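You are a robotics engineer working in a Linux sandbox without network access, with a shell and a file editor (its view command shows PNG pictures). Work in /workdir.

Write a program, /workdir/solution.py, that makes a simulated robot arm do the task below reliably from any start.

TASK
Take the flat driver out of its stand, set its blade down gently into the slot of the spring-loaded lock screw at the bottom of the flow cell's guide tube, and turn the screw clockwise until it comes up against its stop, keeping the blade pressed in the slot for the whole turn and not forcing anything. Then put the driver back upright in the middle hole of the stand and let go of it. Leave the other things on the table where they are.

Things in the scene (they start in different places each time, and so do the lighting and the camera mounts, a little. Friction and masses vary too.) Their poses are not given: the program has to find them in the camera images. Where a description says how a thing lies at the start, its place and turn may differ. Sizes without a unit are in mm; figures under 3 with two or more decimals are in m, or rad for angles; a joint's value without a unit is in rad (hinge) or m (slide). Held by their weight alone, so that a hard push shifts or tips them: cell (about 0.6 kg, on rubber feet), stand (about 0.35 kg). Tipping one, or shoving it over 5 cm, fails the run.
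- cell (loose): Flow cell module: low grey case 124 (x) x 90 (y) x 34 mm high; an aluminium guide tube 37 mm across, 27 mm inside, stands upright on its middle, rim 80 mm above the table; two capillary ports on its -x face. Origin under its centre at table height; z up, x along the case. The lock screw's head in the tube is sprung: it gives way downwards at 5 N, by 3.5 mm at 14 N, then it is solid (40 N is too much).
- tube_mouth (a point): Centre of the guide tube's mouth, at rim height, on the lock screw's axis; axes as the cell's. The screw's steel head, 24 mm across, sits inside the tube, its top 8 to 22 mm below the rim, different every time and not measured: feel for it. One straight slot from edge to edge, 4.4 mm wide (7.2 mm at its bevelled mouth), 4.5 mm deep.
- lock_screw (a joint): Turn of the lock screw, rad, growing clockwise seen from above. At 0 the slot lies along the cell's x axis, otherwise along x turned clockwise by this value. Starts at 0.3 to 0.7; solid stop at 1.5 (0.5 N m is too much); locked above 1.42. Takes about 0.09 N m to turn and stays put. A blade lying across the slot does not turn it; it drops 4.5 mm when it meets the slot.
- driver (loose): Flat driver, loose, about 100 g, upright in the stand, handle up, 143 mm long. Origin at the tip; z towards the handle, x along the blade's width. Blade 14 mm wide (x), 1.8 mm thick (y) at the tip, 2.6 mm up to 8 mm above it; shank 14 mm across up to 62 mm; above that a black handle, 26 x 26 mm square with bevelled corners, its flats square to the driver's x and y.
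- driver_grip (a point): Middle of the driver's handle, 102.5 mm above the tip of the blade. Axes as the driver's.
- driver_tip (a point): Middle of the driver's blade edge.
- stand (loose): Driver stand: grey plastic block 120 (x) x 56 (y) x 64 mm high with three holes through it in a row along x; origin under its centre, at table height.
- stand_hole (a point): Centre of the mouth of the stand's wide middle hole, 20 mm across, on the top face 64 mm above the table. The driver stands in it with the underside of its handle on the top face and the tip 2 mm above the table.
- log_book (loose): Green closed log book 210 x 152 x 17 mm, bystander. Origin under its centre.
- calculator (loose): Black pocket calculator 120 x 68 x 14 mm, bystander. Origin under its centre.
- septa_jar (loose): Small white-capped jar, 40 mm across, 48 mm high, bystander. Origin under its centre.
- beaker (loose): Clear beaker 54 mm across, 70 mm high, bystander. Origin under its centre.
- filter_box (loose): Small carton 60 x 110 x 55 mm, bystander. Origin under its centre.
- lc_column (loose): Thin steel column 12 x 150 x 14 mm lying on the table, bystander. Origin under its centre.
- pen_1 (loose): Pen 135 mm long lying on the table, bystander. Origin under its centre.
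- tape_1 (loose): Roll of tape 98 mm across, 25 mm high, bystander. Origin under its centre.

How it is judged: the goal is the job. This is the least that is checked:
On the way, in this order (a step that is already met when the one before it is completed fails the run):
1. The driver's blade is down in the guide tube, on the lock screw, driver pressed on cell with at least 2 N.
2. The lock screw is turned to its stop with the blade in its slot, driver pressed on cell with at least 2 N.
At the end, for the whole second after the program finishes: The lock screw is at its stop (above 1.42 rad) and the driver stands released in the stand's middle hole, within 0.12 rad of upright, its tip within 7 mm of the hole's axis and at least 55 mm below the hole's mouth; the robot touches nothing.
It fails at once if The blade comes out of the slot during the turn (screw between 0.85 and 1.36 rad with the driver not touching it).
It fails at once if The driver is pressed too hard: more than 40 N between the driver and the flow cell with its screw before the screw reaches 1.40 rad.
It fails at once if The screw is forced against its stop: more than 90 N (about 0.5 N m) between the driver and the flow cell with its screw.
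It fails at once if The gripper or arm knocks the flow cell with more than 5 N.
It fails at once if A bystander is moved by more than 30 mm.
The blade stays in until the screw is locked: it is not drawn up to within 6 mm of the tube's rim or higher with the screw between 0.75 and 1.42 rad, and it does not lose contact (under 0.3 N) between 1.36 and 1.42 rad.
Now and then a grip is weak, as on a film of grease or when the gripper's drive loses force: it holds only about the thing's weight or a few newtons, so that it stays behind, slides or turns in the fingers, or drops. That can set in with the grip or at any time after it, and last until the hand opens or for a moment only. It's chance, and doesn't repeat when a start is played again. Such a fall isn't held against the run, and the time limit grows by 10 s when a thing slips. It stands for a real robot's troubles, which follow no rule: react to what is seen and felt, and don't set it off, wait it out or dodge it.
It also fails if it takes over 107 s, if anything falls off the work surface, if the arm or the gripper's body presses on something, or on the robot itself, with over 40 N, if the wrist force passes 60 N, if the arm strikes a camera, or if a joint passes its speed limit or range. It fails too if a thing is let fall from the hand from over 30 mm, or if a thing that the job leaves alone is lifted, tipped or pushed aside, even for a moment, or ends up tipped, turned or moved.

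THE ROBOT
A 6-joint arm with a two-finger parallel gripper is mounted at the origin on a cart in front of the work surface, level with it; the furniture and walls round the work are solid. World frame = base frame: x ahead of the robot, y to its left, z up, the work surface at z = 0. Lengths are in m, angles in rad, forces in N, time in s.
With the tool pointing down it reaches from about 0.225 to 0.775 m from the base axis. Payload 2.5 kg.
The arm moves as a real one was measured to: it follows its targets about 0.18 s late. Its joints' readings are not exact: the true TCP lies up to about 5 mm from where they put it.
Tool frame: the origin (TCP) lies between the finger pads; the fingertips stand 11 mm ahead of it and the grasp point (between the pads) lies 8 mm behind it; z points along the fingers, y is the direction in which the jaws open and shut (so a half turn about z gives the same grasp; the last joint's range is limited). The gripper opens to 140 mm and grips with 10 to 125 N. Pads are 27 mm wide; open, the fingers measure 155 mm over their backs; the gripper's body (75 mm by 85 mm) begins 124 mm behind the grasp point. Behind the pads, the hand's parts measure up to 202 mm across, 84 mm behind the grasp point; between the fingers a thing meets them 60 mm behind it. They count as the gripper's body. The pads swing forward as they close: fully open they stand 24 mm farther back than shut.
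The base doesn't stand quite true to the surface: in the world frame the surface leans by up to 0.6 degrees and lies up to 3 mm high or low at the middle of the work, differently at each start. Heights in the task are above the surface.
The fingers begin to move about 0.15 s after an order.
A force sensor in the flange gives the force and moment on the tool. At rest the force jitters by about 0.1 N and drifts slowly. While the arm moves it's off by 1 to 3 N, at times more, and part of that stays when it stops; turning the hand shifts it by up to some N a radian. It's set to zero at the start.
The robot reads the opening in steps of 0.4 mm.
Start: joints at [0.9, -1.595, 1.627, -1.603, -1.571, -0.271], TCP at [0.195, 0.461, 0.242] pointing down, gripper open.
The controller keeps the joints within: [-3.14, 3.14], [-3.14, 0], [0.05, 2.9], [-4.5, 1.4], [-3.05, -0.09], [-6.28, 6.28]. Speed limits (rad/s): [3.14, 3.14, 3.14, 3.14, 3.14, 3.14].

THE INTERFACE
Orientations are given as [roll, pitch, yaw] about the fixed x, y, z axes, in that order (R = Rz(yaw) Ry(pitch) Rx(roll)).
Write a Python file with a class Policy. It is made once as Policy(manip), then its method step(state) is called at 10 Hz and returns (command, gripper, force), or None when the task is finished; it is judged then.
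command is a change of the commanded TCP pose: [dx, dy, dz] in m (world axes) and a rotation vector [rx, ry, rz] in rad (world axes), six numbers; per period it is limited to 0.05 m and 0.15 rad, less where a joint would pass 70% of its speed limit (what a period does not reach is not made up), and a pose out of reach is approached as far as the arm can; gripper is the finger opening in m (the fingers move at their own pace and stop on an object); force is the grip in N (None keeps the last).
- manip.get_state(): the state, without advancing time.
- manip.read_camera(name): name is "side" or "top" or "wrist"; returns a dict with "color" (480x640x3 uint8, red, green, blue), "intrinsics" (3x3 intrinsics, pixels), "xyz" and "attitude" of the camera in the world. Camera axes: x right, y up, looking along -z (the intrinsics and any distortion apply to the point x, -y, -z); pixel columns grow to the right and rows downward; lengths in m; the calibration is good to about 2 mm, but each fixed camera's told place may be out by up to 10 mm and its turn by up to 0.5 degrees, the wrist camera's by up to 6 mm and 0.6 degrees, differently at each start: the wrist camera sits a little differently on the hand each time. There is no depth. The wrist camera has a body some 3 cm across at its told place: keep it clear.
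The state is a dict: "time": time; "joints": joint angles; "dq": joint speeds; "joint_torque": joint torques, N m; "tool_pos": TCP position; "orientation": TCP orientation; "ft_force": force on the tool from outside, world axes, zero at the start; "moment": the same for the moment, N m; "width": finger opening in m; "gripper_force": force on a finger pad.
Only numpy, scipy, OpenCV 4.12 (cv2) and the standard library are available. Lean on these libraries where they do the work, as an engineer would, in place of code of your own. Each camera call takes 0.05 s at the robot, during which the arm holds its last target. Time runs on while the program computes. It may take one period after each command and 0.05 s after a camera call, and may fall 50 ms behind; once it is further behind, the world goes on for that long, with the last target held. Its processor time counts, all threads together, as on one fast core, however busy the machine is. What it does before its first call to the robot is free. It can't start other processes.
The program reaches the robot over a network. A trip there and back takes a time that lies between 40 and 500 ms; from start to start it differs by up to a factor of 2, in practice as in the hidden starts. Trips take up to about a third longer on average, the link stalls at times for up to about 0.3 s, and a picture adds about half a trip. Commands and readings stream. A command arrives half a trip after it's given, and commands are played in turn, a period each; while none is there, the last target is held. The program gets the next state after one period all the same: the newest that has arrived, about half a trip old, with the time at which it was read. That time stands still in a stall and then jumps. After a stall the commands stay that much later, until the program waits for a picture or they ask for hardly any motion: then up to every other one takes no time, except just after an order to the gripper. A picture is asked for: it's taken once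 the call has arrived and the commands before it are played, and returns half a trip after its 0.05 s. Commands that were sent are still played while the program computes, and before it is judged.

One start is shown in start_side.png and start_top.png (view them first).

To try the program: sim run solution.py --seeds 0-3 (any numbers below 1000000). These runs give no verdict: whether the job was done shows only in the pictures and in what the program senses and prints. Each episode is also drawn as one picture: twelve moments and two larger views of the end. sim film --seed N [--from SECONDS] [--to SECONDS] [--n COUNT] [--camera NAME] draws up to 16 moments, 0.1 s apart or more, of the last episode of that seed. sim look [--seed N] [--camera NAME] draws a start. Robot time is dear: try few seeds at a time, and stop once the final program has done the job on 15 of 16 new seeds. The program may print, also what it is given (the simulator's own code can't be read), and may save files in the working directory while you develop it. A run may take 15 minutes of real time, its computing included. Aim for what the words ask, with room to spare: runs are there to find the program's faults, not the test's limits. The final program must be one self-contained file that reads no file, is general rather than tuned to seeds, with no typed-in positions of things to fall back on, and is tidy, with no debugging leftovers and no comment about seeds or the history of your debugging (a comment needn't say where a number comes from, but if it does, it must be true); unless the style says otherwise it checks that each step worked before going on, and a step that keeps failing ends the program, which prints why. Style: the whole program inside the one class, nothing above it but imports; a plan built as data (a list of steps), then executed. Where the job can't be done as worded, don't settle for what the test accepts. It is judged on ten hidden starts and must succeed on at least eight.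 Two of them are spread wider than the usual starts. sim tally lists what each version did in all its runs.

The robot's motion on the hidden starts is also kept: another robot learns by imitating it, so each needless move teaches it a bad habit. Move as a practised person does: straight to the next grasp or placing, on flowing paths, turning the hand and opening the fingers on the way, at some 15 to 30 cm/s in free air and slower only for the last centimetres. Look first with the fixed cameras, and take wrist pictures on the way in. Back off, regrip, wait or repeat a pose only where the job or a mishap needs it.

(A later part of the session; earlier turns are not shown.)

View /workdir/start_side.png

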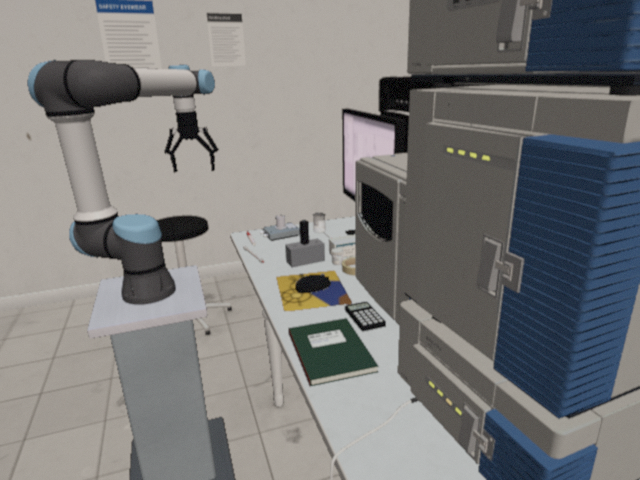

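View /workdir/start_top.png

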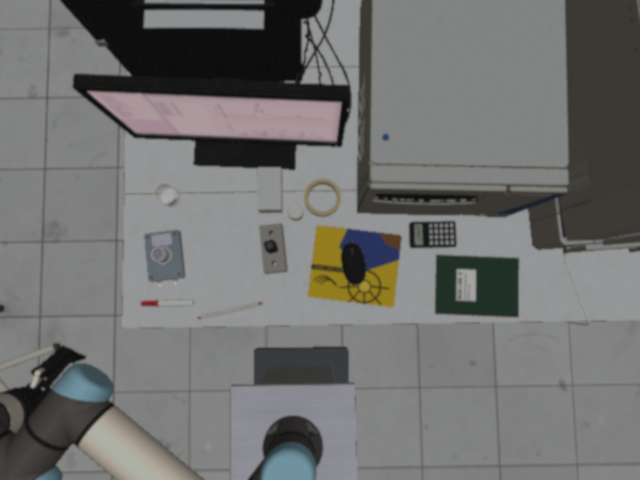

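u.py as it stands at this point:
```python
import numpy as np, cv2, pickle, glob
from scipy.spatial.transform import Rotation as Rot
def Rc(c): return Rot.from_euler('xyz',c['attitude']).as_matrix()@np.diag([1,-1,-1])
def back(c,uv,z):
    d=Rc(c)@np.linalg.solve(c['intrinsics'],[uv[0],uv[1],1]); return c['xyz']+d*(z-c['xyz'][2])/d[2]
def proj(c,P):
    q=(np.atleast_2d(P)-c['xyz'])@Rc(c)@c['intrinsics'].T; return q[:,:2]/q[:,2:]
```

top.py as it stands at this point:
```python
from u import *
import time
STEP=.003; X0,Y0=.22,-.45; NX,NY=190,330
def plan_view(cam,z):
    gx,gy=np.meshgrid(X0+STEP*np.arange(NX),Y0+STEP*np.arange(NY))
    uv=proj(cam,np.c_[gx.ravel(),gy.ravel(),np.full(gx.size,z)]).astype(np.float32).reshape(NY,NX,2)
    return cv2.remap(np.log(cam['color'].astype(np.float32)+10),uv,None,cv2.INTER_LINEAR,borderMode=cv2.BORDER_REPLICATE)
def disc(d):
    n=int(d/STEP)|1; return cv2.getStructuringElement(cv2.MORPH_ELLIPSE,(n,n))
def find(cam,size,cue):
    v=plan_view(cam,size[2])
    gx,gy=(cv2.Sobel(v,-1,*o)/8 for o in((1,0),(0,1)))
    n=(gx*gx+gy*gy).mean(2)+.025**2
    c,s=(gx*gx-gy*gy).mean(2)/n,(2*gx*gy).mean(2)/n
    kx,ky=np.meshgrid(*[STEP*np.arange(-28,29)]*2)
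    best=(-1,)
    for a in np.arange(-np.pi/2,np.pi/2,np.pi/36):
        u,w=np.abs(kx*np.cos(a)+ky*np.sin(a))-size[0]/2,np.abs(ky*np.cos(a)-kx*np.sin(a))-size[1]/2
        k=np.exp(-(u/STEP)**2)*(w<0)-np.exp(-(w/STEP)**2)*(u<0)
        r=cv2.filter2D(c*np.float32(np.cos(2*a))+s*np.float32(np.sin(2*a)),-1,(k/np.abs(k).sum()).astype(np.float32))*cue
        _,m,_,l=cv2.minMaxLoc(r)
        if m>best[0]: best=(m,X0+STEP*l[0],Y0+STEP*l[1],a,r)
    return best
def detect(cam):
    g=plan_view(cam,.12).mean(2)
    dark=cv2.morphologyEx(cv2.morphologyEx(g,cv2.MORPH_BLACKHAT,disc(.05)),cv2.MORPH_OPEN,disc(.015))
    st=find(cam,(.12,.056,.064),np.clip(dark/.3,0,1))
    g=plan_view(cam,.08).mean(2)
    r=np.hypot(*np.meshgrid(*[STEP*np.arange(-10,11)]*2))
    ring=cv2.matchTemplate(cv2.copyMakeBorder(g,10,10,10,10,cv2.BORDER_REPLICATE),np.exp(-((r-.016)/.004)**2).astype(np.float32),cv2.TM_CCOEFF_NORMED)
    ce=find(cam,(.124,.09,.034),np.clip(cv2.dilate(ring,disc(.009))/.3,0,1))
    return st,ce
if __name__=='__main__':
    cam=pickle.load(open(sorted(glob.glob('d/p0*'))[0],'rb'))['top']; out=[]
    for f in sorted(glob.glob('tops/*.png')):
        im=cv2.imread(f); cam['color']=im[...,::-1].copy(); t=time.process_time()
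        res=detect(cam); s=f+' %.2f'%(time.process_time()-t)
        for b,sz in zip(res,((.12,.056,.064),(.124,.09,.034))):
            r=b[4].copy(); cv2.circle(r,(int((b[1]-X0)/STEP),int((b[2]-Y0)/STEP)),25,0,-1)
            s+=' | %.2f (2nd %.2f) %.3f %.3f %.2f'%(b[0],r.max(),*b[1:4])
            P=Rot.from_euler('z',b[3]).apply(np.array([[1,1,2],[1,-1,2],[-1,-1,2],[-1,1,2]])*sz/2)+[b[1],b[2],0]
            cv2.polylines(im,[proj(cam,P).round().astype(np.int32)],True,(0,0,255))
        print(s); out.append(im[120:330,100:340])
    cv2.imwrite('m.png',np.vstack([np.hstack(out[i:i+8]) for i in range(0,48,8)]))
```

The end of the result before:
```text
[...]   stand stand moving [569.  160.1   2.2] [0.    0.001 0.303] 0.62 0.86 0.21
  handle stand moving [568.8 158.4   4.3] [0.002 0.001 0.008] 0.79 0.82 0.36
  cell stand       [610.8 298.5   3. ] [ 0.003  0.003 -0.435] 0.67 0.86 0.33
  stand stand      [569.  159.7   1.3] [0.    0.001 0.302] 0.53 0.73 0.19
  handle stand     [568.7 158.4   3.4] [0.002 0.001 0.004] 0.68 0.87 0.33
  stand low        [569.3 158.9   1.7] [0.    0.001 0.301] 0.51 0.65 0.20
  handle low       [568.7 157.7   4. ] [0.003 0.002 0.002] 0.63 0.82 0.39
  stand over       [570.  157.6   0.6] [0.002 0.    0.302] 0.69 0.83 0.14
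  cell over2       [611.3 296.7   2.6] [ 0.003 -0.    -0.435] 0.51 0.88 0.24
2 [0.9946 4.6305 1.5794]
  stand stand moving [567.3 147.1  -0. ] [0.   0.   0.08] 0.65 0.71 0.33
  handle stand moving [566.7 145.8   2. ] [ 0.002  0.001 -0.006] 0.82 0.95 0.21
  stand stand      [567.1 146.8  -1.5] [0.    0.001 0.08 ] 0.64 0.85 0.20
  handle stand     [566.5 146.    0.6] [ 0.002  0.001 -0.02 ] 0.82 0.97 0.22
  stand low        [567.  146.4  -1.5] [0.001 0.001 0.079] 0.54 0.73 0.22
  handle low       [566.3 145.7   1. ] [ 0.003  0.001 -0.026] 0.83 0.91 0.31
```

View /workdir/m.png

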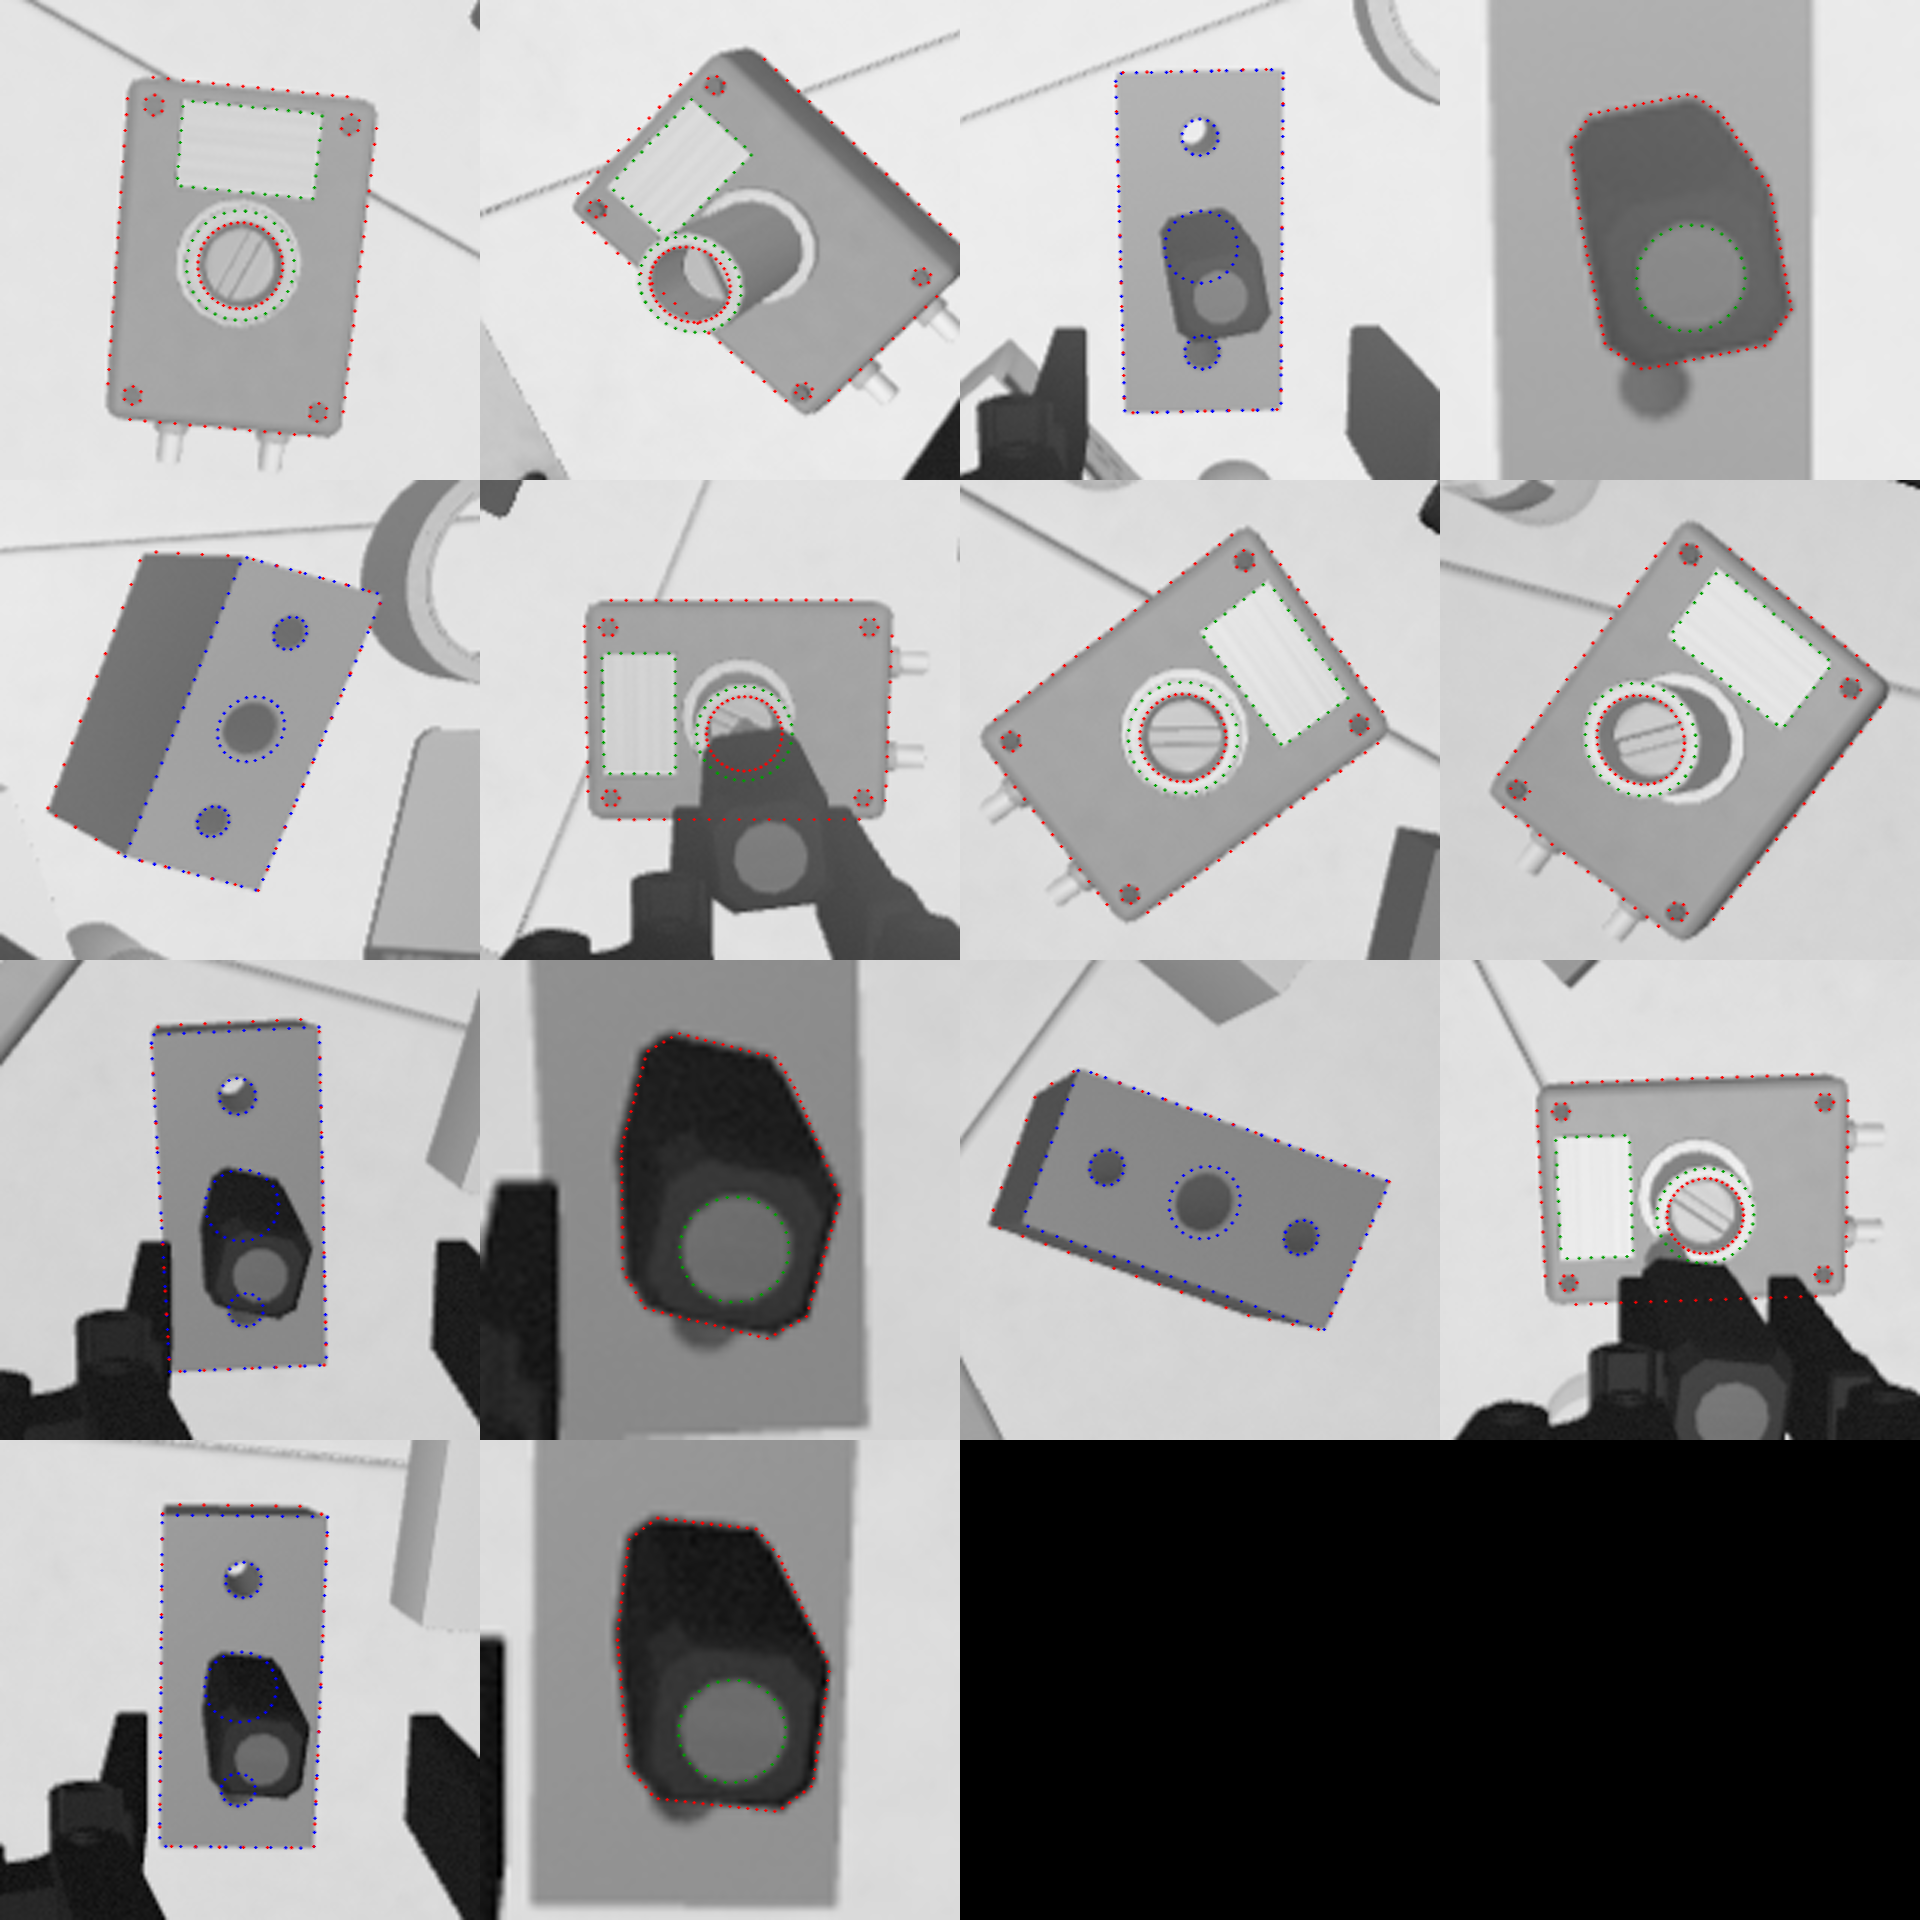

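```bash
cd /workdir; cat > solution.py <<'E'
from collections import Counter, deque

import cv2
import numpy as np
from scipy.ndimage import map_coordinates, maximum_filter
from scipy.optimize import least_squares
from scipy.spatial.transform import Rotation


class Policy:
    """Locks the flow cell's screw with the flat driver and puts the driver back.

    Poses are 4x4 matrices and units are SI. Whatever takes robot time is a generator
    that updates self.target and yields once per control period.
    """

    # The scene.
    RIM_HEIGHT = 0.080
    SLOT_DEPTHS = (0.0125, 0.0265)  # the slot's floor below the rim
    SPRING_TRAVEL = 0.0035
    SCREW_STARTS = (0.3, 0.7)
    SCREW_STOP = 1.5
    STAND_HEIGHT = 0.064
    TIP_AT_REST = 0.002
    HANDLE_WIDTH = 0.026

    # The hand.
    GRIP_HEIGHT = 0.096  # from the driver's tip to the TCP
    SENSOR_TO_TIP = 0.32
    OPENING = 0.060
    GRIP_FORCE = 50.0

    # Motion and touch.
    PERIOD = 0.1
    SPEED = 0.28
    ACCELERATION = 0.55
    TURN_RATE = 1.1
    CARRY_HEIGHT = 0.112  # of the driver's tip
    PRESS = 8.5
    TOUCH = 2.5
    TRIES = 4

    class Setback(Exception):
        """A step did not work; `remedy` names the steps that put it right."""

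        def __init__(self, reason, *remedy):
            super().__init__(reason)
            self.remedy = remedy

    def __init__(self, manip):
        cv2.setNumThreads(1)
        self.manip = manip
        self.state = manip.get_state()
        self.fresh = True
        self.wrenches = deque(maxlen=4)
        self.zero = np.zeros(6)
        self.target = self.hand()
        self.sent = self.target.copy()
        self.opening = self.state["width"]
        self.square_grip = self.pose((0, 0, self.GRIP_HEIGHT), (np.pi, 0, 0))
        self.grip = self.square_grip  # the driver in the tool frame
        self.mount = self.mount_error = None  # the wrist camera in the tool frame
        self.cell = self.stand = self.driver = None
        self.screw = np.mean(self.SCREW_STARTS)
        self.plan = [
            self.survey,
            self.reach_for_driver,
            self.grasp_driver,
            self.carry_to_cell,
            self.seat_blade,
            self.turn_to_stop,
            self.carry_to_stand,
            self.lower_into_stand,
            self.let_go,
        ]
        self.script = self.execute()

    def step(self, state):
        self.fresh = state["time"] > self.state["time"]
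        self.state = state
        self.wrenches.append(np.r_[state["ft_force"], state["moment"]])
        try:
            next(self.script)
        except StopIteration:
            return None
        command = np.r_[self.target[:3, 3] - self.sent[:3, 3], self.turn_between(self.sent, self.target)]
        self.sent = self.target.copy()
        return command, self.opening, self.GRIP_FORCE

    def execute(self):
        """Works through the plan; a setback's remedy is put in front of what is left."""
        steps, failures = deque(self.plan), Counter()
        while steps:
            action = steps.popleft()
            try:
                yield from action()
            except self.Setback as setback:
                failures[action] += 1
                print(f"{self.state['time']:.1f} s, {action.__name__}: {setback}")
                if failures[action] >= self.TRIES or not setback.remedy:
                    print(f"Giving up at {action.__name__}: {setback}")
                    return
                steps.extendleft(reversed(setback.remedy))
        print("The screw is at its stop and the driver is back in the stand.")

    # ------------------------------------------------------------------ steps

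    def survey(self):
        """Finds cell and stand from above and calibrates the wrist camera on the open fingers."""
        yield from ()
        top, wrist = self.look("top"), self.look("wrist")
        self.stand = self.find_from_above(top, self.loaded_stand_edges, 0.11, [(0.015, -1)], 0.030, np.pi)
        self.cell = self.find_from_above(top, self.cell_edges, 0.034, [(0.055, -1), (0.020, -0.5)], 0.085, 2 * np.pi)
        if self.stand is None or self.cell is None:
            raise self.Setback("the stand and the cell are not both in view", self.survey)
        self.calibrate(wrist)

    def reach_for_driver(self):
        """Flies over the stand and measures how the driver stands in it."""
        self.opening = self.OPENING
        over = self.upright(self.stand, 0.088, self.yaw_of(self.stand)) @ self.pose((-0.01, 0, 0))
        goal = over @ np.linalg.inv(self.square_grip)
        yield from self.travel(goal, via=[goal[:3, 3] + (0, 0, 0.035)], blend=0.15)
        view = self.look("wrist")
        stand = self.locate(view, self.stand_edges, self.stand)
        driver = None if stand is None else self.locate_in_stand(view, stand)
        if driver is None:
            raise self.Setback("the driver is not seen in the stand", self.reach_for_driver)
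        self.stand, self.driver = stand, driver

    def grasp_driver(self):
        goal = self.driver @ np.linalg.inv(self.square_grip)
        yield from self.travel(goal, via=[self.apply(goal, (0, 0, -0.055))], speed=0.15, blend=0.04, turned_by=0.6)
        yield from self.settle(0.004)
        yield from self.close_fingers()
        if not self.holding():
            raise self.Setback("the fingers missed the handle", self.let_go_and_rise, self.reach_for_driver, self.grasp_driver)

    def carry_to_cell(self):
        """Draws the driver out, brings it beside the tube and measures both in one picture."""
        yaw = self.slot_yaw()
        beside = self.upright(self.cell, self.CARRY_HEIGHT, yaw) @ self.pose((-0.016, -0.028, 0))
        yield from self.carry(beside)
        view = self.look("wrist")
        self.measure_grip(view)
        cell = self.locate(view, self.cell_edges, self.cell)
        if cell is None:
            raise self.Setback("the cell is not recognised", self.carry_to_cell)
        self.cell = cell
        self.screw = self.read_slot(view)

    def seat_blade(self):
        """Lowers the blade into the tube and feels for the bottom of the slot."""
        self.tare()
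        yaw = self.slot_yaw()
        inside = self.hand_for(self.upright(self.cell, self.RIM_HEIGHT - 0.005, yaw))
        yield from self.travel(inside, via=[inside[:3, 3] + (0, 0, 0.030)], speed=0.10, blend=0.02,
                               end_speed=0.008, turned_by=0.6, acceleration=0.15)
        self.tare()
        yield from self.press_home()

    def press_home(self):
        deepest = self.cell[2, 3] + self.RIM_HEIGHT - self.SLOT_DEPTHS[1] - self.SPRING_TRAVEL - 0.003
        firm = 0
        for _ in range(150):
            if self.fresh:
                self.comply()
                force, _ = self.felt()
                firm = firm + 1 if force[2] > 0.7 * self.PRESS else 0
                if firm >= 2 and np.hypot(*force[:2]) < 2.5:
                    return
                if self.tip()[2] < deepest:
                    break
            yield
        raise self.Setback("the driver does not take the pressure", self.regrip_in_tube, self.press_home)

    def turn_to_stop(self):
        """Turns clockwise under pressure, slowly at the end, until the torque rises."""
        seat = self.tip()[2]
        torques = deque(maxlen=12)
        rate = 0.0
        for _ in range(250):
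            if self.fresh:
                force, torque = self.felt()
                angle = self.blade_angle(self.hand())
                running = np.median(torques) if torques else torque
                torques.append(torque)
                if angle > self.SCREW_STOP and torque > max(running + 0.07, 0.15):
                    break
                if torque > 0.33:
                    raise self.Setback("the screw binds before its stop")
                if self.tip()[2] < seat - 0.007:
                    raise self.Setback("the driver slides in the fingers", self.regrip_in_tube, self.press_home, self.turn_to_stop)
                commanded = self.blade_angle(self.target)
                if commanded > self.SCREW_STOP + 0.6:
                    raise self.Setback("no stop is felt")
                wanted = np.clip(2.5 * (self.SCREW_STOP + 0.12 - commanded), 0.12, 0.7)
                if force[2] < 0.5 * self.PRESS or np.hypot(*force[:2]) > 5 or commanded - angle > 0.55 * wanted + 0.03:
                    wanted = 0.0
                rate = min(wanted, rate + 0.25)
                self.comply()
                self.turn_about_tip(-rate * self.PERIOD)
            yield
        else:
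            raise self.Setback("the turn makes no headway")
        unwind = self.blade_angle(self.target) - angle + 0.07
        for _ in range(3):
            self.turn_about_tip(unwind / 3)
            yield

    def carry_to_stand(self):
        """Draws the driver out, brings it just short of the stand's hole and measures both."""
        yaw = self.yaw_of(self.target @ self.grip)
        yield from self.carry(self.upright(self.stand, self.CARRY_HEIGHT - 0.012, yaw) @ self.pose((-0.022, 0, 0)))
        view = self.look("wrist")
        self.measure_grip(view)
        stand = self.locate(view, self.stand_edges, self.stand)
        if stand is None:
            raise self.Setback("the stand is not recognised", self.carry_to_stand)
        self.stand = stand

    def lower_into_stand(self):
        """Lowers the driver into the middle hole until its handle rests on the stand."""
        self.tare()
        yaw = self.yaw_of(self.target @ self.grip)
        goal = self.hand_for(self.upright(self.stand, self.TIP_AT_REST + 0.003, yaw))
        mouth = self.hand_for(self.upright(self.stand, self.STAND_HEIGHT - 0.003, yaw))
        yield from self.travel(mouth, via=[mouth[:3, 3] + (0, 0, 0.032)], speed=0.10, blend=0.02,
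                               end_speed=0.06, turned_by=0.5, acceleration=0.2)
        yield from self.travel(goal, speed=0.12, start_speed=0.06, end_speed=0.005, acceleration=0.25)
        for _ in range(60):
            if self.fresh:
                if self.felt()[0][2] > self.TOUCH:
                    self.target[2, 3] = self.state["tool_pos"][2]
                    return
                if self.tip()[2] < self.stand[2, 3] - 0.005:
                    return
                if self.state["tool_pos"][2] - self.target[2, 3] < 0.002:
                    self.target[2, 3] -= 0.005 * self.PERIOD
            yield

    def let_go(self):
        """Releases the driver, lifts the hand clear and checks that the driver stands in the hole."""
        yield from self.let_go_and_rise()
        if self.locate_in_stand(self.look("wrist"), self.stand) is None:
            raise self.Setback("the driver does not stand in the hole")

    def let_go_and_rise(self):
        yield from self.open_fingers(self.OPENING)
        yield from self.travel(self.pose((0, 0, 0.075)) @ self.target, speed=0.2)

    def regrip_in_tube(self):
        """Eases the fingers off the handle while the driver stands in the slot, and grips it afresh."""
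        self.measure_grip(self.look("wrist"))
        driver = self.target @ self.grip
        yield from self.open_fingers(self.HANDLE_WIDTH + 0.006)
        goal = self.target.copy()
        goal[2, 3] = driver[2, 3] + self.GRIP_HEIGHT
        yield from self.travel(goal, speed=0.05)
        yield from self.settle(0.001)
        yield from self.close_fingers()
        self.measure_grip(self.look("wrist"))

    # ------------------------------------------------------- motion and touch

    def travel(self, goal, via=(), speed=SPEED, blend=0.03, start_speed=0.0, end_speed=0.0,
               turned_by=1.0, acceleration=ACCELERATION, check=None):
        """Moves the hand to `goal`, rounding the corners at `via` and turning on the way."""
        start = self.target.copy()
        corners = [start[:3, 3], *via, goal[:3, 3]]
        path = [corners[0]]
        t = np.linspace(0, 1, 12)[:, None]
        for before, corner, after in zip(corners, corners[1:], corners[2:]):
            enter, leave = (corner + (end - corner) * min(0.9, blend / (np.linalg.norm(end - corner) + 1e-9))
                            for end in (before, after))
            path.extend((1 - t) ** 2 * enter + 2 * t * (1 - t) * corner + t ** 2 * leave)
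        path = np.array([*path, corners[-1]])
        run = np.r_[0, np.cumsum(np.linalg.norm(np.diff(path, axis=0), axis=1) + 1e-9)]
        s = np.linspace(0, run[-1], 200)
        pace = np.sqrt(np.minimum(start_speed ** 2 + 2 * acceleration * s, end_speed ** 2 + 2 * acceleration * s[::-1]))
        pace = np.minimum(pace, speed)
        clock = np.r_[0, np.cumsum(2 * np.diff(s) / (pace[1:] + pace[:-1]))]
        turn = self.turn_between(start, goal)
        duration = max(clock[-1], 1.5 * np.linalg.norm(turn) / (self.TURN_RATE * turned_by))
        for share in np.linspace(0, 1, int(np.ceil(duration / self.PERIOD)) + 1)[1:]:
            if check:
                check()
            done = np.interp(share * clock[-1], clock, s)
            turned = min(1.0, share / turned_by)
            self.target = self.pose(rotvec=turn * turned ** 2 * (3 - 2 * turned)) @ start
            self.target[:3, 3] = [np.interp(done, run, axis) for axis in path.T]
            yield

    def carry(self, driver_goal):
        """Lifts the driver straight up out of whatever it stands in and swings it to `driver_goal`."""
        above = self.target[:3, 3].copy()
        above[2] += self.cell[2, 3] + self.CARRY_HEIGHT + 0.012 - (self.target @ self.grip)[2, 3]
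        yield from self.travel(self.hand_for(driver_goal), via=[above], blend=0.032, check=self.check_held)

    def check_held(self):
        if not self.holding():
            raise self.Setback("the driver has left the fingers")

    def holding(self):
        return abs(self.state["width"] - self.HANDLE_WIDTH) < 0.005

    def settle(self, tolerance):
        for _ in range(20):
            if np.linalg.norm(self.state["tool_pos"] - self.target[:3, 3]) < tolerance:
                return
            yield

    def close_fingers(self):
        self.opening, self.grip = 0.0, self.square_grip
        for _ in range(20):
            yield
            if self.state["gripper_force"] > 0.7 * self.GRIP_FORCE and self.holding():
                return

    def open_fingers(self, opening):
        self.opening = opening
        for _ in range(20):
            yield
            if self.state["width"] > self.HANDLE_WIDTH + 0.004:
                return

    def tare(self):
        self.zero = np.mean(self.wrenches, axis=0)

    def felt(self):
        """Force on the driver's tip and the torque resisting a clockwise turn.

        The sideways force is taken from the moments, which drift far less for it.
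        """
        wrench = self.wrenches[-1] - self.zero
        return np.array([-wrench[4] / self.SENSOR_TO_TIP, wrench[3] / self.SENSOR_TO_TIP, wrench[2]]), wrench[5]

    def comply(self):
        """One period of pressing the blade down while giving way sideways."""
        force, _ = self.felt()
        self.target[:2, 3] += np.clip(4e-5 * (force[:2] - np.clip(force[:2], -0.4, 0.4)), -3e-4, 3e-4)
        if force[2] > self.TOUCH:
            self.target[2, 3] += np.clip(5e-5 * (force[2] - self.PRESS), -3e-4, 6e-4)
        elif self.state["tool_pos"][2] - self.target[2, 3] < 0.0025:
            self.target[2, 3] -= 0.007 * self.PERIOD

    def turn_about_tip(self, angle):
        tip = (self.target @ self.grip)[:3, 3]
        self.target = self.pose(tip, (0, 0, angle)) @ self.pose(-tip) @ self.target

    # --------------------------------------------------------------- geometry

    @staticmethod
    def pose(xyz=(0, 0, 0), rotvec=(0, 0, 0)):
        T = np.eye(4)
        T[:3, :3], T[:3, 3] = cv2.Rodrigues(np.array(rotvec, float))[0], xyz
        return T

    @staticmethod
    def apply(T, points):
        return np.asarray(points) @ T[:3, :3].T + T[:3, 3]

    @staticmethod
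    def yaw_of(T):
        return np.arctan2(T[1, 0], T[0, 0])

    @staticmethod
    def turn_between(start, end):
        return Rotation.from_matrix(end[:3, :3] @ start[:3, :3].T).as_rotvec()

    @staticmethod
    def wrap(angle, middle, span=np.pi):
        """`angle`, changed by whole spans to lie nearest to `middle`."""
        return middle + (angle - middle + span / 2) % span - span / 2

    def upright(self, thing, height, yaw):
        """A vertical frame on `thing`'s axis."""
        return self.pose(self.apply(thing, (0, 0, height)), (0, 0, yaw))

    def hand(self):
        return self.pose(self.state["tool_pos"], Rotation.from_euler("xyz", self.state["orientation"]).as_rotvec())

    def hand_for(self, driver):
        return driver @ np.linalg.inv(self.grip)

    def tip(self):
        return (self.hand() @ self.grip)[:3, 3]

    def slot_yaw(self):
        return self.wrap(self.yaw_of(self.cell) - self.screw, self.yaw_of(self.target))

    def blade_angle(self, hand):
        """The blade's turn, counted like the screw's."""
        return self.wrap(self.yaw_of(self.cell) - self.yaw_of(hand @ self.grip), 1.2)

    # ----------------------------------------------------------------- seeing

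    def look(self, name):
        shot = self.manip.read_camera(name)
        camera = self.pose(shot["xyz"], Rotation.from_euler("xyz", shot["attitude"]).as_rotvec())
        camera[:3, 1:3] *= -1
        if name == "wrist" and self.mount_error is not None:
            camera = camera @ self.mount_error
        smooth = cv2.GaussianBlur(shot["color"].astype(np.float32) @ np.full(3, 1 / 3, np.float32), (0, 0), 0.6)
        level = cv2.log(smooth + 20)
        return {"smooth": smooth, "level": level, "K": np.asarray(shot["intrinsics"]), "camera": camera,
                "gx": cv2.Sobel(level, -1, 1, 0, scale=1 / 8), "gy": cv2.Sobel(level, -1, 0, 1, scale=1 / 8)}

    def calibrate(self, view):
        """Corrects the wrist camera's told mount so that the fingertips appear where they are."""
        told = np.linalg.solve(self.hand(), view["camera"])
        tool = np.linalg.inv(told)
        view = {**view, "camera": np.eye(4)}

        def fingertips(view, T):
            edges = self.pad_edges(view, T @ tool)
            return np.c_[self.apply(tool, edges[:, :3]), edges[:, 3:6] @ tool[:3, :3].T, edges[:, 6]]

        _, T, shift = self.search(view, fingertips, [self.pose((0, 0, z)) for z in (-0.004, 0, 0.004)], 16)
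        T, match = self.refine(view, fingertips, T, [0.003] * 3 + [0.005] * 3, shift)
        if match < 0.6:
            raise self.Setback("the fingertips are not recognised", self.survey)
        self.mount_error = np.linalg.inv(T)
        self.mount = told @ self.mount_error

    def find_from_above(self, view, model, height, discs, radius, span):
        """Looks for blobs like `discs` (radius, shade) within reach and tries `model` on them."""
        step, corner = 0.003, np.array([0.2, -0.6])
        grid = corner + step * np.mgrid[:200, :400].reshape(2, -1).T
        pixels = self.project(view, np.eye(4), np.c_[grid, np.full(len(grid), height)])
        plan = cv2.remap(view["level"], pixels.astype(np.float32).reshape(200, 400, 2), None, cv2.INTER_LINEAR,
                         borderMode=cv2.BORDER_REPLICATE)
        half = round(radius / step)
        distance = step * np.hypot(*np.mgrid[-half:half + 1, -half:half + 1])
        blob = np.zeros(distance.shape, np.float32)
        for size, shade in discs:
            blob[distance < size] = shade
        likeness = cv2.matchTemplate(plan, blob, cv2.TM_CCOEFF_NORMED)
        peaks = np.argwhere(likeness == maximum_filter(likeness, 15))
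        best = (0.0, None, None)
        for peak in peaks[np.argsort(-likeness[tuple(peaks.T)])[:8]]:
            x, y = corner + step * (peak + half)
            poses = [self.pose((x, y, 0), (0, 0, yaw)) for yaw in np.arange(-span / 2, span / 2, 0.15)]
            best = max(best, self.search(view, model, poses, 4), key=lambda found: found[0])
            if best[0] > 0.3:
                break
        score, T, shift = best
        if score < 0.18:
            return None
        return self.refine(view, model, T, [0.02, 0.02, 1e-4, 1e-4, 1e-4, 0.2], shift)[0]

    def locate(self, view, model, guess):
        """The pose of a thing on the table near `guess`, or None."""
        poses = [guess @ self.pose(rotvec=(0, 0, yaw)) for yaw in np.linspace(-0.12, 0.12, 5)]
        _, T, shift = self.search(view, model, poses, 24)
        T, match = self.refine(view, model, T, [0.02, 0.02, 0.003, 0.003, 0.003, 0.2], shift)
        return T if match > 0.45 else None

    def locate_in_stand(self, view, stand):
        """The pose of the driver standing in the middle hole, or None."""
        poses = [self.upright(stand, self.TIP_AT_REST, self.yaw_of(stand) + yaw) for yaw in np.linspace(-0.7, 0.7, 11)]
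        _, T, shift = self.search(view, self.handle_edges, poses, 7)
        T, match = self.refine(view, self.handle_edges, T, [0.004, 0.004, 5e-4, 0.001, 0.001, 0.2], shift)
        return self.upright(T, 0, self.yaw_of(T)) if match > 0.5 else None

    def measure_grip(self, view):
        """Measures how the driver sits between the pads."""
        view = {**view, "camera": self.mount}
        spread = [0.003, 0.001, 0.002, 0.002, 0.03, 0.02]
        _, T, shift = self.search(view, self.held_edges, [self.grip], 4)
        T, match = self.refine(view, self.held_edges, T, spread, shift)
        if match < 0.6:
            raise self.Setback("the driver is not seen between the fingers")
        self.grip = self.square_grip.copy()
        self.grip[:3, 3] = T[:3, 3]

    def read_slot(self, view):
        """The screw's turn, from the direction of the slot's bevels on its head."""
        depth = np.mean(self.SLOT_DEPTHS) - 0.0045
        x, y = np.mgrid[-0.009:0.009:37j, -0.009:0.009:37j]
        head = np.c_[x.ravel(), y.ravel(), np.full(x.size, self.RIM_HEIGHT - depth)]
        eye = np.linalg.solve(self.cell, view["camera"])[:3, 3]
        at_rim = head + (eye - head) * depth / (eye[2] - head[0, 2])
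        seen = (np.hypot(x, y) < 0.0085) & (np.hypot(*at_rim[:, :2].T) < 0.0105).reshape(x.shape)
        patch = map_coordinates(view["smooth"], self.project(view, self.cell, head).T[::-1], order=3).reshape(x.shape)
        gx, gy = np.gradient(patch)
        doubled = ((gx + 1j * gy) ** 2)[seen]
        if abs(doubled.sum()) < 0.4 * np.abs(doubled).sum():
            return self.screw
        return np.clip(self.wrap(np.pi / 2 - np.angle(doubled.sum()) / 2, self.screw), *self.SCREW_STARTS)

    # Edge models: one row per sample, holding its point, its direction and its shade
    # (+1 brighter inside the outline, -1 darker inside, 0 either).

    @staticmethod
    def box(half_x, half_y, *heights, x=0.0, y=0.0):
        return np.array([(x + i * half_x, y + j * half_y, z) for i in (-1, 1) for j in (-1, 1) for z in heights])

    @staticmethod
    def disc(radius, z, x=0.0, y=0.0):
        angle = np.arange(32) * np.pi / 16
        return np.c_[x + radius * np.cos(angle), y + radius * np.sin(angle), np.full(32, z)]

    def outline(self, view, T, corners, shade, spacing):
        """Samples the silhouette of a convex shape every `spacing` metres across the view."""
        pixels = self.project(view, T, corners)
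        hull = cv2.convexHull(pixels.astype(np.float32), clockwise=True, returnPoints=False).ravel()
        hull = np.append(hull, hull[0])
        sides = np.diff(corners[hull], axis=0)
        run = np.append(0, np.cumsum(np.linalg.norm(np.diff(pixels[hull], axis=0), axis=1)))
        stride = spacing * view["K"][0, 0] / np.linalg.norm(self.apply(T, corners[0]) - view["camera"][:3, 3])
        place = np.interp(np.arange(stride / 2, run[-1], stride), run, np.arange(len(run)))
        k = place.astype(int)
        return np.column_stack([corners[hull[k]] + (place - k)[:, None] * sides[k],
                                sides[k] / np.linalg.norm(sides[k], axis=1, keepdims=True), np.full(len(k), shade)])

    def pad_edges(self, view, T):
        edges = np.vstack([self.outline(view, T, self.box(0.013, 0.0035, -0.013, -0.073, y=y), -1, 0.001)
                           for y in (-0.0737, 0.0737)])
        return edges[edges[:, 2] > -0.038]

    def cell_edges(self, view, T):
        case = self.outline(view, T, self.box(0.0618, 0.0448, 0.010, 0.0324), -1, 0.005)
        straight = (np.abs(case[:, 0]) < 0.054) | (np.abs(case[:, 1]) < 0.037)
        label = self.outline(view, T, self.box(0.0147, 0.0248, 0.034, x=0.040), 1, 0.004)
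        rim = [self.outline(view, T, self.disc(radius, self.RIM_HEIGHT), shade, 0.002)
               for radius, shade in ((0.0174, 1), (0.0136, -1))]
        return np.vstack([case[straight], label, *rim])

    def stand_edges(self, view, T):
        face = self.outline(view, T, self.box(0.060, 0.028, self.STAND_HEIGHT), 0, 0.005)
        block = self.outline(view, T, self.box(0.060, 0.028, 0.0, self.STAND_HEIGHT), -1, 0.008)
        holes = [self.outline(view, T, self.disc(radius, self.STAND_HEIGHT, x=x), 0, 0.003)
                 for radius, x in ((0.0062, -0.038), (0.010, 0.0), (0.0062, 0.038))]
        return np.vstack([face, block, *holes])

    def handle_edges(self, view, T):
        prism = np.vstack([self.box(0.013, 0.0088, 0.066, 0.137), self.box(0.0088, 0.013, 0.066, 0.137)])
        return np.vstack([self.outline(view, T, prism, -1, 0.0014), self.outline(view, T, self.disc(0.0073, 0.143), 1, 0.0014)])

    def loaded_stand_edges(self, view, T):
        handle = self.handle_edges(view, T)
        return np.vstack([self.stand_edges(view, T), handle[handle[:, 6] < 0]])

    def held_edges(self, view, T):
        """The parts of the handle that stand out against something other than the black fingers."""
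        edges = self.handle_edges(view, T)
        beyond_pads = self.apply(T, edges[:, :3])[:, 2] > 0.016
        far_side = (edges[:, 0] < -0.0125) & (edges[:, 2] > 0.13)
        return edges[beyond_pads | far_side | (edges[:, 6] > 0)]

    # Fitting an edge model to a picture.

    def project(self, view, T, points):
        rays = self.apply(np.linalg.solve(view["camera"], T), points) @ view["K"].T
        return rays[:, :2] / rays[:, 2:]

    def trace(self, view, T, edges):
        """Pixel positions and inward normals of edge samples."""
        at = self.project(view, T, edges[:, :3])
        along = self.project(view, T, edges[:, :3] + 1e-4 * edges[:, 3:6]) - at
        return at, along[:, ::-1] * [1, -1] / np.linalg.norm(along, axis=1, keepdims=True)

    def search(self, view, model, poses, reach):
        """The best (score, pose, pixel shift) among `poses`, each shifted by up to `reach` pixels."""
        rows, cols = view["smooth"].shape
        shifts = np.mgrid[-reach:reach + 1, -reach:reach + 1].reshape(2, -1).T
        best = (-np.inf, None, None)
        for T in poses:
            edges = model(view, T)
            at, inward = self.trace(view, T, edges)
            index = np.clip(at.round().astype(int), reach, [cols - 1 - reach, rows - 1 - reach]) @ [1, cols]
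            index = index[:, None] + shifts @ [1, cols]
            nx, ny, shade = np.c_[inward, edges[:, 6]].T.astype(np.float32)[:, :, None]
            gx, gy = view["gx"].take(index), view["gy"].take(index)
            across = gx * nx + gy * ny
            agreement = np.where(shade == 0, np.abs(across), shade * across) - np.abs(gx * ny - gy * nx)
            score = (agreement / (np.sqrt(gx * gx + gy * gy) + 0.04)).mean(axis=0)
            if score.max() > best[0]:
                best = (score.max(), T, shifts[score.argmax()])
        return best

    def refine(self, view, model, guess, spread, shift):
        """Fits the pose to the nearest image edges; returns it and the share of samples that match.

        `spread` is how far the pose may be from `guess` along and about each of its axes.
        """
        def moved(u):
            return guess @ self.pose(u[:3] * spread[:3], u[3:] * spread[3:])

        u = np.zeros(6)
        for reach in (3.0, 2.0, 1.5):
            edges = model(view, moved(u))
            at, inward = self.trace(view, moved(u), edges)
            at, shift = at + shift, 0
            steps = np.arange(-reach - 0.5, reach + 0.6, 0.25)
            probe = at[:, None] + steps[:, None] * inward[:, None]
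            profile = map_coordinates(view["smooth"], [probe[..., 1], probe[..., 0]], order=1, mode="nearest")
            slope = profile[:, 4:] - profile[:, :-4]
            slope = np.where(edges[:, 6:] == 0, np.abs(slope), edges[:, 6:] * slope)
            peak, top = slope.argmax(axis=1), slope.max(axis=1)
            good = (top > 3) & (peak > 0) & (peak < slope.shape[1] - 1)
            if good.sum() < 10:
                return guess, 0.0
            near_peak = np.abs(np.arange(slope.shape[1]) - peak[:, None]) <= 4
            weight = (near_peak * np.clip(slope - 0.6 * top[:, None], 0, None))[good]
            points, inward = edges[good, :3], inward[good]
            found = at[good] + (weight @ steps[2:-2] / weight.sum(axis=1))[:, None] * inward

            def miss(u):
                return ((self.project(view, moved(u), points) - found) * inward).sum(axis=1)

            trust = 1.0
            for _ in range(2):
                u = least_squares(lambda u: np.append(trust * miss(u), u), u, method="lm", xtol=1e-3, ftol=1e-3).x
                trust = 1 / np.hypot(1, miss(u) / 0.4)
        return moved(u), (np.abs(miss(u)) < 0.7).sum() / len(edges)
E
cat > off.py <<'E'
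from u import *
from solution import Policy
import time
np.set_printoptions(precision=4,suppress=True,linewidth=200)
p0=pickle.load(open(sorted(glob.glob('d/p0*'))[0],'rb'))
class M:
    shot=None
    def get_state(s): return p0['st']
    def read_camera(s,n): return s.shot
def mk():
    m=M(); return m,Policy(m)
def draw(v,view,T,edges,half=60,z=4,c=None):
    at,n=v.trace(view,T,edges); c=at.mean(0).round().astype(int) if c is None else np.array(c)
    im=cv2.getRectSubPix(view['smooth'],(2*half+1,2*half+1),tuple(map(float,c)))[:-1,:-1]
    im=cv2.cvtColor(cv2.resize((255*(im/255)**.7).astype(np.uint8),None,fx=z,fy=z,interpolation=cv2.INTER_CUBIC),8)
    for p,s in zip((at-c+half+.5)*z-.5,edges[:,6]): cv2.circle(im,tuple((p*4).round().astype(int)),4,{1:(0,160,0),-1:(0,0,255),0:(255,0,0)}[s],-1,cv2.LINE_AA,2)
    return im
def tile(ims,n,f='m.png'):
    while len(ims)%n: ims.append(ims[0]*0)
    cv2.imwrite(f,np.vstack([np.hstack(ims[i:i+n]) for i in range(0,len(ims),n)]))
E
cat > t5.py <<'E'
from off import *
m,P=mk(); S=[]; o=P.search
def srch(*a):
    r=o(*a); S.append(round(float(r[0]),2)); return r
P.search=srch; out=[]
for f in sorted(glob.glob('tops/*.png')):
    im=cv2.imread(f); m.shot=dict(p0['top'],color=im[...,::-1].copy()); t=time.process_time(); top=P.look('top'); s=f
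    for a in ((P.loaded_stand_edges, 0.11, [(0.015, -1)], 0.030, np.pi),(P.cell_edges, 0.034, [(0.055, -1), (0.020, -0.5)], 0.085, 2 * np.pi)):
        S.clear(); T=P.find_from_above(top,*a); s+=' | %s'%S
        if T is not None:
            s+=' %.3f %.3f %.2f'%(T[0,3],T[1,3],P.yaw_of(T))
            for p in P.trace(top,T,a[0](top,T))[0].round().astype(int): im[p[1],p[0]]=(0,0,255)
    print(s,'%.2f'%(time.process_time()-t)); out.append(im[120:330,100:340])
tile(out,8)
E
OMP_NUM_THREADS=1 python3 t5.py
```

```text
tops/100.png | [0.47] 0.484 0.146 0.27 | [0.04, -0.02, 0.06, 0.15, 0.15, -0.07, -0.01, 0.09] 0.72
tops/101.png | [0.49] 0.447 0.091 -0.11 | [0.1, -0.04, 0.16, 0.15, 0.02, 0.04, -0.1, -0.04] 0.75
tops/102.png | [0.5] 0.425 -0.015 0.29 | [0.04, -0.03, 0.14, 0.02, 0.16, 0.04, -0.07, -0.05] 0.55
tops/103.png | [0.52] 0.451 0.096 -0.07 | [0.23, -0.04, 0.1, 0.14, 0.02, -0.02, -0.06, -0.12] 0.450 0.228 0.30 0.52
tops/104.png | [0.52] 0.473 0.042 0.22 | [0.03, -0.05, -0.06, 0.02, -0.11, -0.04, 0.04, 0.05] 0.49
tops/105.png | [0.52] 0.573 0.137 -0.14 | [0.11, -0.05, 0.15, 0.0, 0.14, -0.12, 0.03, -0.04] 0.50
tops/106.png | [0.62] 0.372 0.177 0.08 | [0.16, -0.06, 0.15, 0.04, 0.04, 0.16, -0.02, -0.06] 0.50
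tops/107.png | [0.51] 0.485 0.026 -0.34 | [0.15, -0.05, 0.15, 0.03, 0.01, 0.14, -0.09, -0.05] 0.48
tops/108.png | [0.54] 0.467 0.125 0.03 | [0.03, -0.06, 0.13, 0.15, 0.02, -0.02, -0.11, -0.07] 0.48
tops/109.png | [0.55] 0.452 0.111 -0.24 | [0.09, -0.06, 0.11, 0.05, 0.12, 0.03, -0.11, -0.07] 0.49
tops/110.png | [0.54] 0.394 0.133 0.26 | [0.03, -0.05, 0.14, 0.12, 0.04, -0.03, -0.01, -0.11] 0.48
tops/111.png | [0.54] 0.434 0.077 0.21 | [0.26, -0.06, -0.02, -0.01, -0.04, 0.02, 0.06, 0.06] 0.570 0.207 -0.29 0.50
tops/112.png | [0.54] 0.534 0.113 0.15 | [0.34] 0.382 0.180 -0.44 0.16
tops/113.png | [0.43] 0.499 0.027 -0.17 | [0.22, -0.03, 0.16, -0.05, 0.01, -0.08, 0.03, -0.02] 0.561 0.202 0.41 0.51
tops/114.png | [0.51] 0.510 0.119 0.13 | [0.15, -0.03, 0.15, 0.13, 0.01, -0.12, 0.02, -0.11] 0.48
tops/115.png | [0.51] 0.446 0.101 0.06 | [0.1, -0.06, 0.02, 0.03, 0.12, -0.02, 0.11, -0.11] 0.47
tops/116.png | [0.53] 0.528 0.107 -0.05 | [0.21, -0.03, 0.13, 0.06, 0.11, 0.05, -0.09, -0.02] 0.377 0.400 0.35 0.49
tops/117.png | [0.52] 0.476 0.022 0.29 | [0.27, -0.03, 0.14, 0.13, 0.01, -0.08, 0.0, -0.0] 0.494 0.269 0.38 0.53
tops/118.png | [0.55] 0.581 0.142 0.05 | [0.24, -0.05, 0.16, 0.03, 0.02, -0.05, -0.06, -0.04] 0.515 0.318 0.23 0.52
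tops/119.png | [0.45] 0.457 0.083 0.35 | [0.11, -0.06, 0.03, 0.14, 0.14, 0.05, -0.1, -0.05] 0.47
tops/120.png | [0.56] 0.449 0.161 0.09 | [0.17, -0.04, 0.16, 0.16, -0.02, -0.07, -0.04, -0.05] 0.47
tops/121.png | [0.48] 0.444 0.078 -0.14 | [0.03, -0.01, 0.06, -0.03, 0.06, 0.16, 0.17, -0.09] 0.47
tops/122.png | [0.44] 0.429 0.094 0.30 | [0.04, -0.02, 0.14, 0.14, -0.11, -0.04, 0.08, -0.03] 0.49
tops/123.png | [0.54] 0.452 0.023 0.02 | [-0.05, 0.38] 0.391 0.284 -0.24 0.21
tops/124.png | [0.5] 0.442 0.067 -0.12 | [0.05, -0.05, 0.02, 0.04, -0.04, -0.09, 0.07, -0.02] 0.47
tops/125.png | [0.5] 0.497 0.117 -0.30 | [0.27, -0.02, 0.14, -0.02, -0.02, 0.04, -0.04, 0.04] 0.488 0.279 -0.33 0.51
tops/126.png | [0.61] 0.510 0.175 -0.27 | [0.3, -0.07, 0.14, 0.14, -0.01, -0.09, -0.01, -0.05] 0.467 0.309 0.43 0.53
tops/127.png | [0.51] 0.444 0.067 -0.33 | [0.27, -0.03, 0.11, -0.02, 0.02, 0.12, -0.02, -0.02] 0.572 0.176 0.35 0.52
tops/128.png | [0.57] 0.447 0.053 -0.06 | [-0.01, -0.04, 0.17, 0.15, -0.05, -0.1, 0.02, -0.05] 0.50
tops/129.png | [0.52] 0.474 0.139 0.26 | [0.1, -0.05, 0.11, 0.15, -0.01, 0.03, -0.04, -0.14] 0.59
tops/130.png | [0.45] 0.487 0.081 -0.35 | [0.23, -0.07, 0.14, 0.16, -0.12, -0.0, -0.03, -0.1] 0.572 0.226 -0.04 0.64
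tops/131.png | [0.49] 0.480 0.023 -0.07 | [0.09, -0.04, 0.15, 0.14, -0.11, 0.02, -0.01, -0.08] 0.59
tops/132.png | [0.5] 0.471 0.130 -0.20 | [0.3, -0.04, -0.04, 0.14, 0.15, 0.0, -0.03, -0.04] 0.498 0.276 0.30 0.70
tops/133.png | [0.08, 0.12, 0.54] 0.457 0.170 0.06 | [0.24, -0.02, -0.02, 0.05, 0.14, 0.15, 0.06, -0.08] 0.560 0.316 0.06 0.72
tops/134.png | [0.54] 0.421 0.073 -0.24 | [0.1, 0.15, 0.04, 0.13, -0.03, -0.02, -0.03, -0.02] 0.49
tops/135.png | [0.51] 0.472 0.045 0.03 | [0.23, -0.04, 0.15, -0.06, -0.11, 0.03, -0.06, 0.02] 0.498 0.185 0.40 0.52
tops/136.png | [0.45] 0.530 0.044 -0.16 | [0.03, 0.04, 0.16, 0.15, 0.01, -0.04, -0.04, -0.06] 0.49
tops/137.png | [0.52] 0.469 0.106 -0.01 | [0.11, -0.05, 0.12, 0.14, 0.04, -0.13, -0.08, -0.01] 0.48
tops/138.png | [0.51] 0.460 0.084 0.08 | [0.15, -0.01, 0.13, 0.07, 0.14, -0.02, 0.05, -0.05] 0.49
tops/139.png | [0.45] 0.452 0.069 0.13 | [0.26, -0.04, 0.15, 0.15, 0.04, 0.05, -0.05, -0.02] 0.522 0.222 -0.43 0.51
tops/140.png | [0.54] 0.477 0.125 0.30 | [0.02, -0.07, 0.15, 0.14, -0.04, -0.0, -0.1, -0.06] 0.49
tops/141.png | [0.52] 0.433 0.089 0.17 | [-0.06, 0.01, 0.15, 0.14, 0.03, 0.12, -0.04, -0.12] 0.50
tops/142.png | [0.5] 0.455 0.075 -0.07 | [0.22, -0.04, 0.14, 0.05, 0.13, 0.05, -0.1, -0.04] 0.458 0.261 0.38 0.51
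tops/143.png | [0.53] 0.482 0.045 -0.06 | [0.15, -0.03, 0.14, -0.06, 0.04, -0.03, 0.04, -0.08] 0.48
tops/144.png | [0.5] 0.433 0.141 -0.25 | [0.23, -0.03, 0.06, 0.16, 0.16, 0.07, -0.02, -0.07] 0.588 0.211 -0.38 0.50
tops/145.png | [0.52] 0.492 0.049 0.25 | [0.02, -0.03, 0.16, 0.15, -0.11, -0.03, -0.03, 0.04] 0.49
tops/146.png | [0.5] 0.377 0.159 -0.30 | [0.0, -0.03, 0.04, -0.04, 0.05, -0.09, -0.02, 0.01] 0.50
tops/147.png | [0.51] 0.468 0.021 -0.18 | [-0.0, -0.04, 0.01, 0.15, 0.05, 0.14, -0.11, -0.03] 0.50
```

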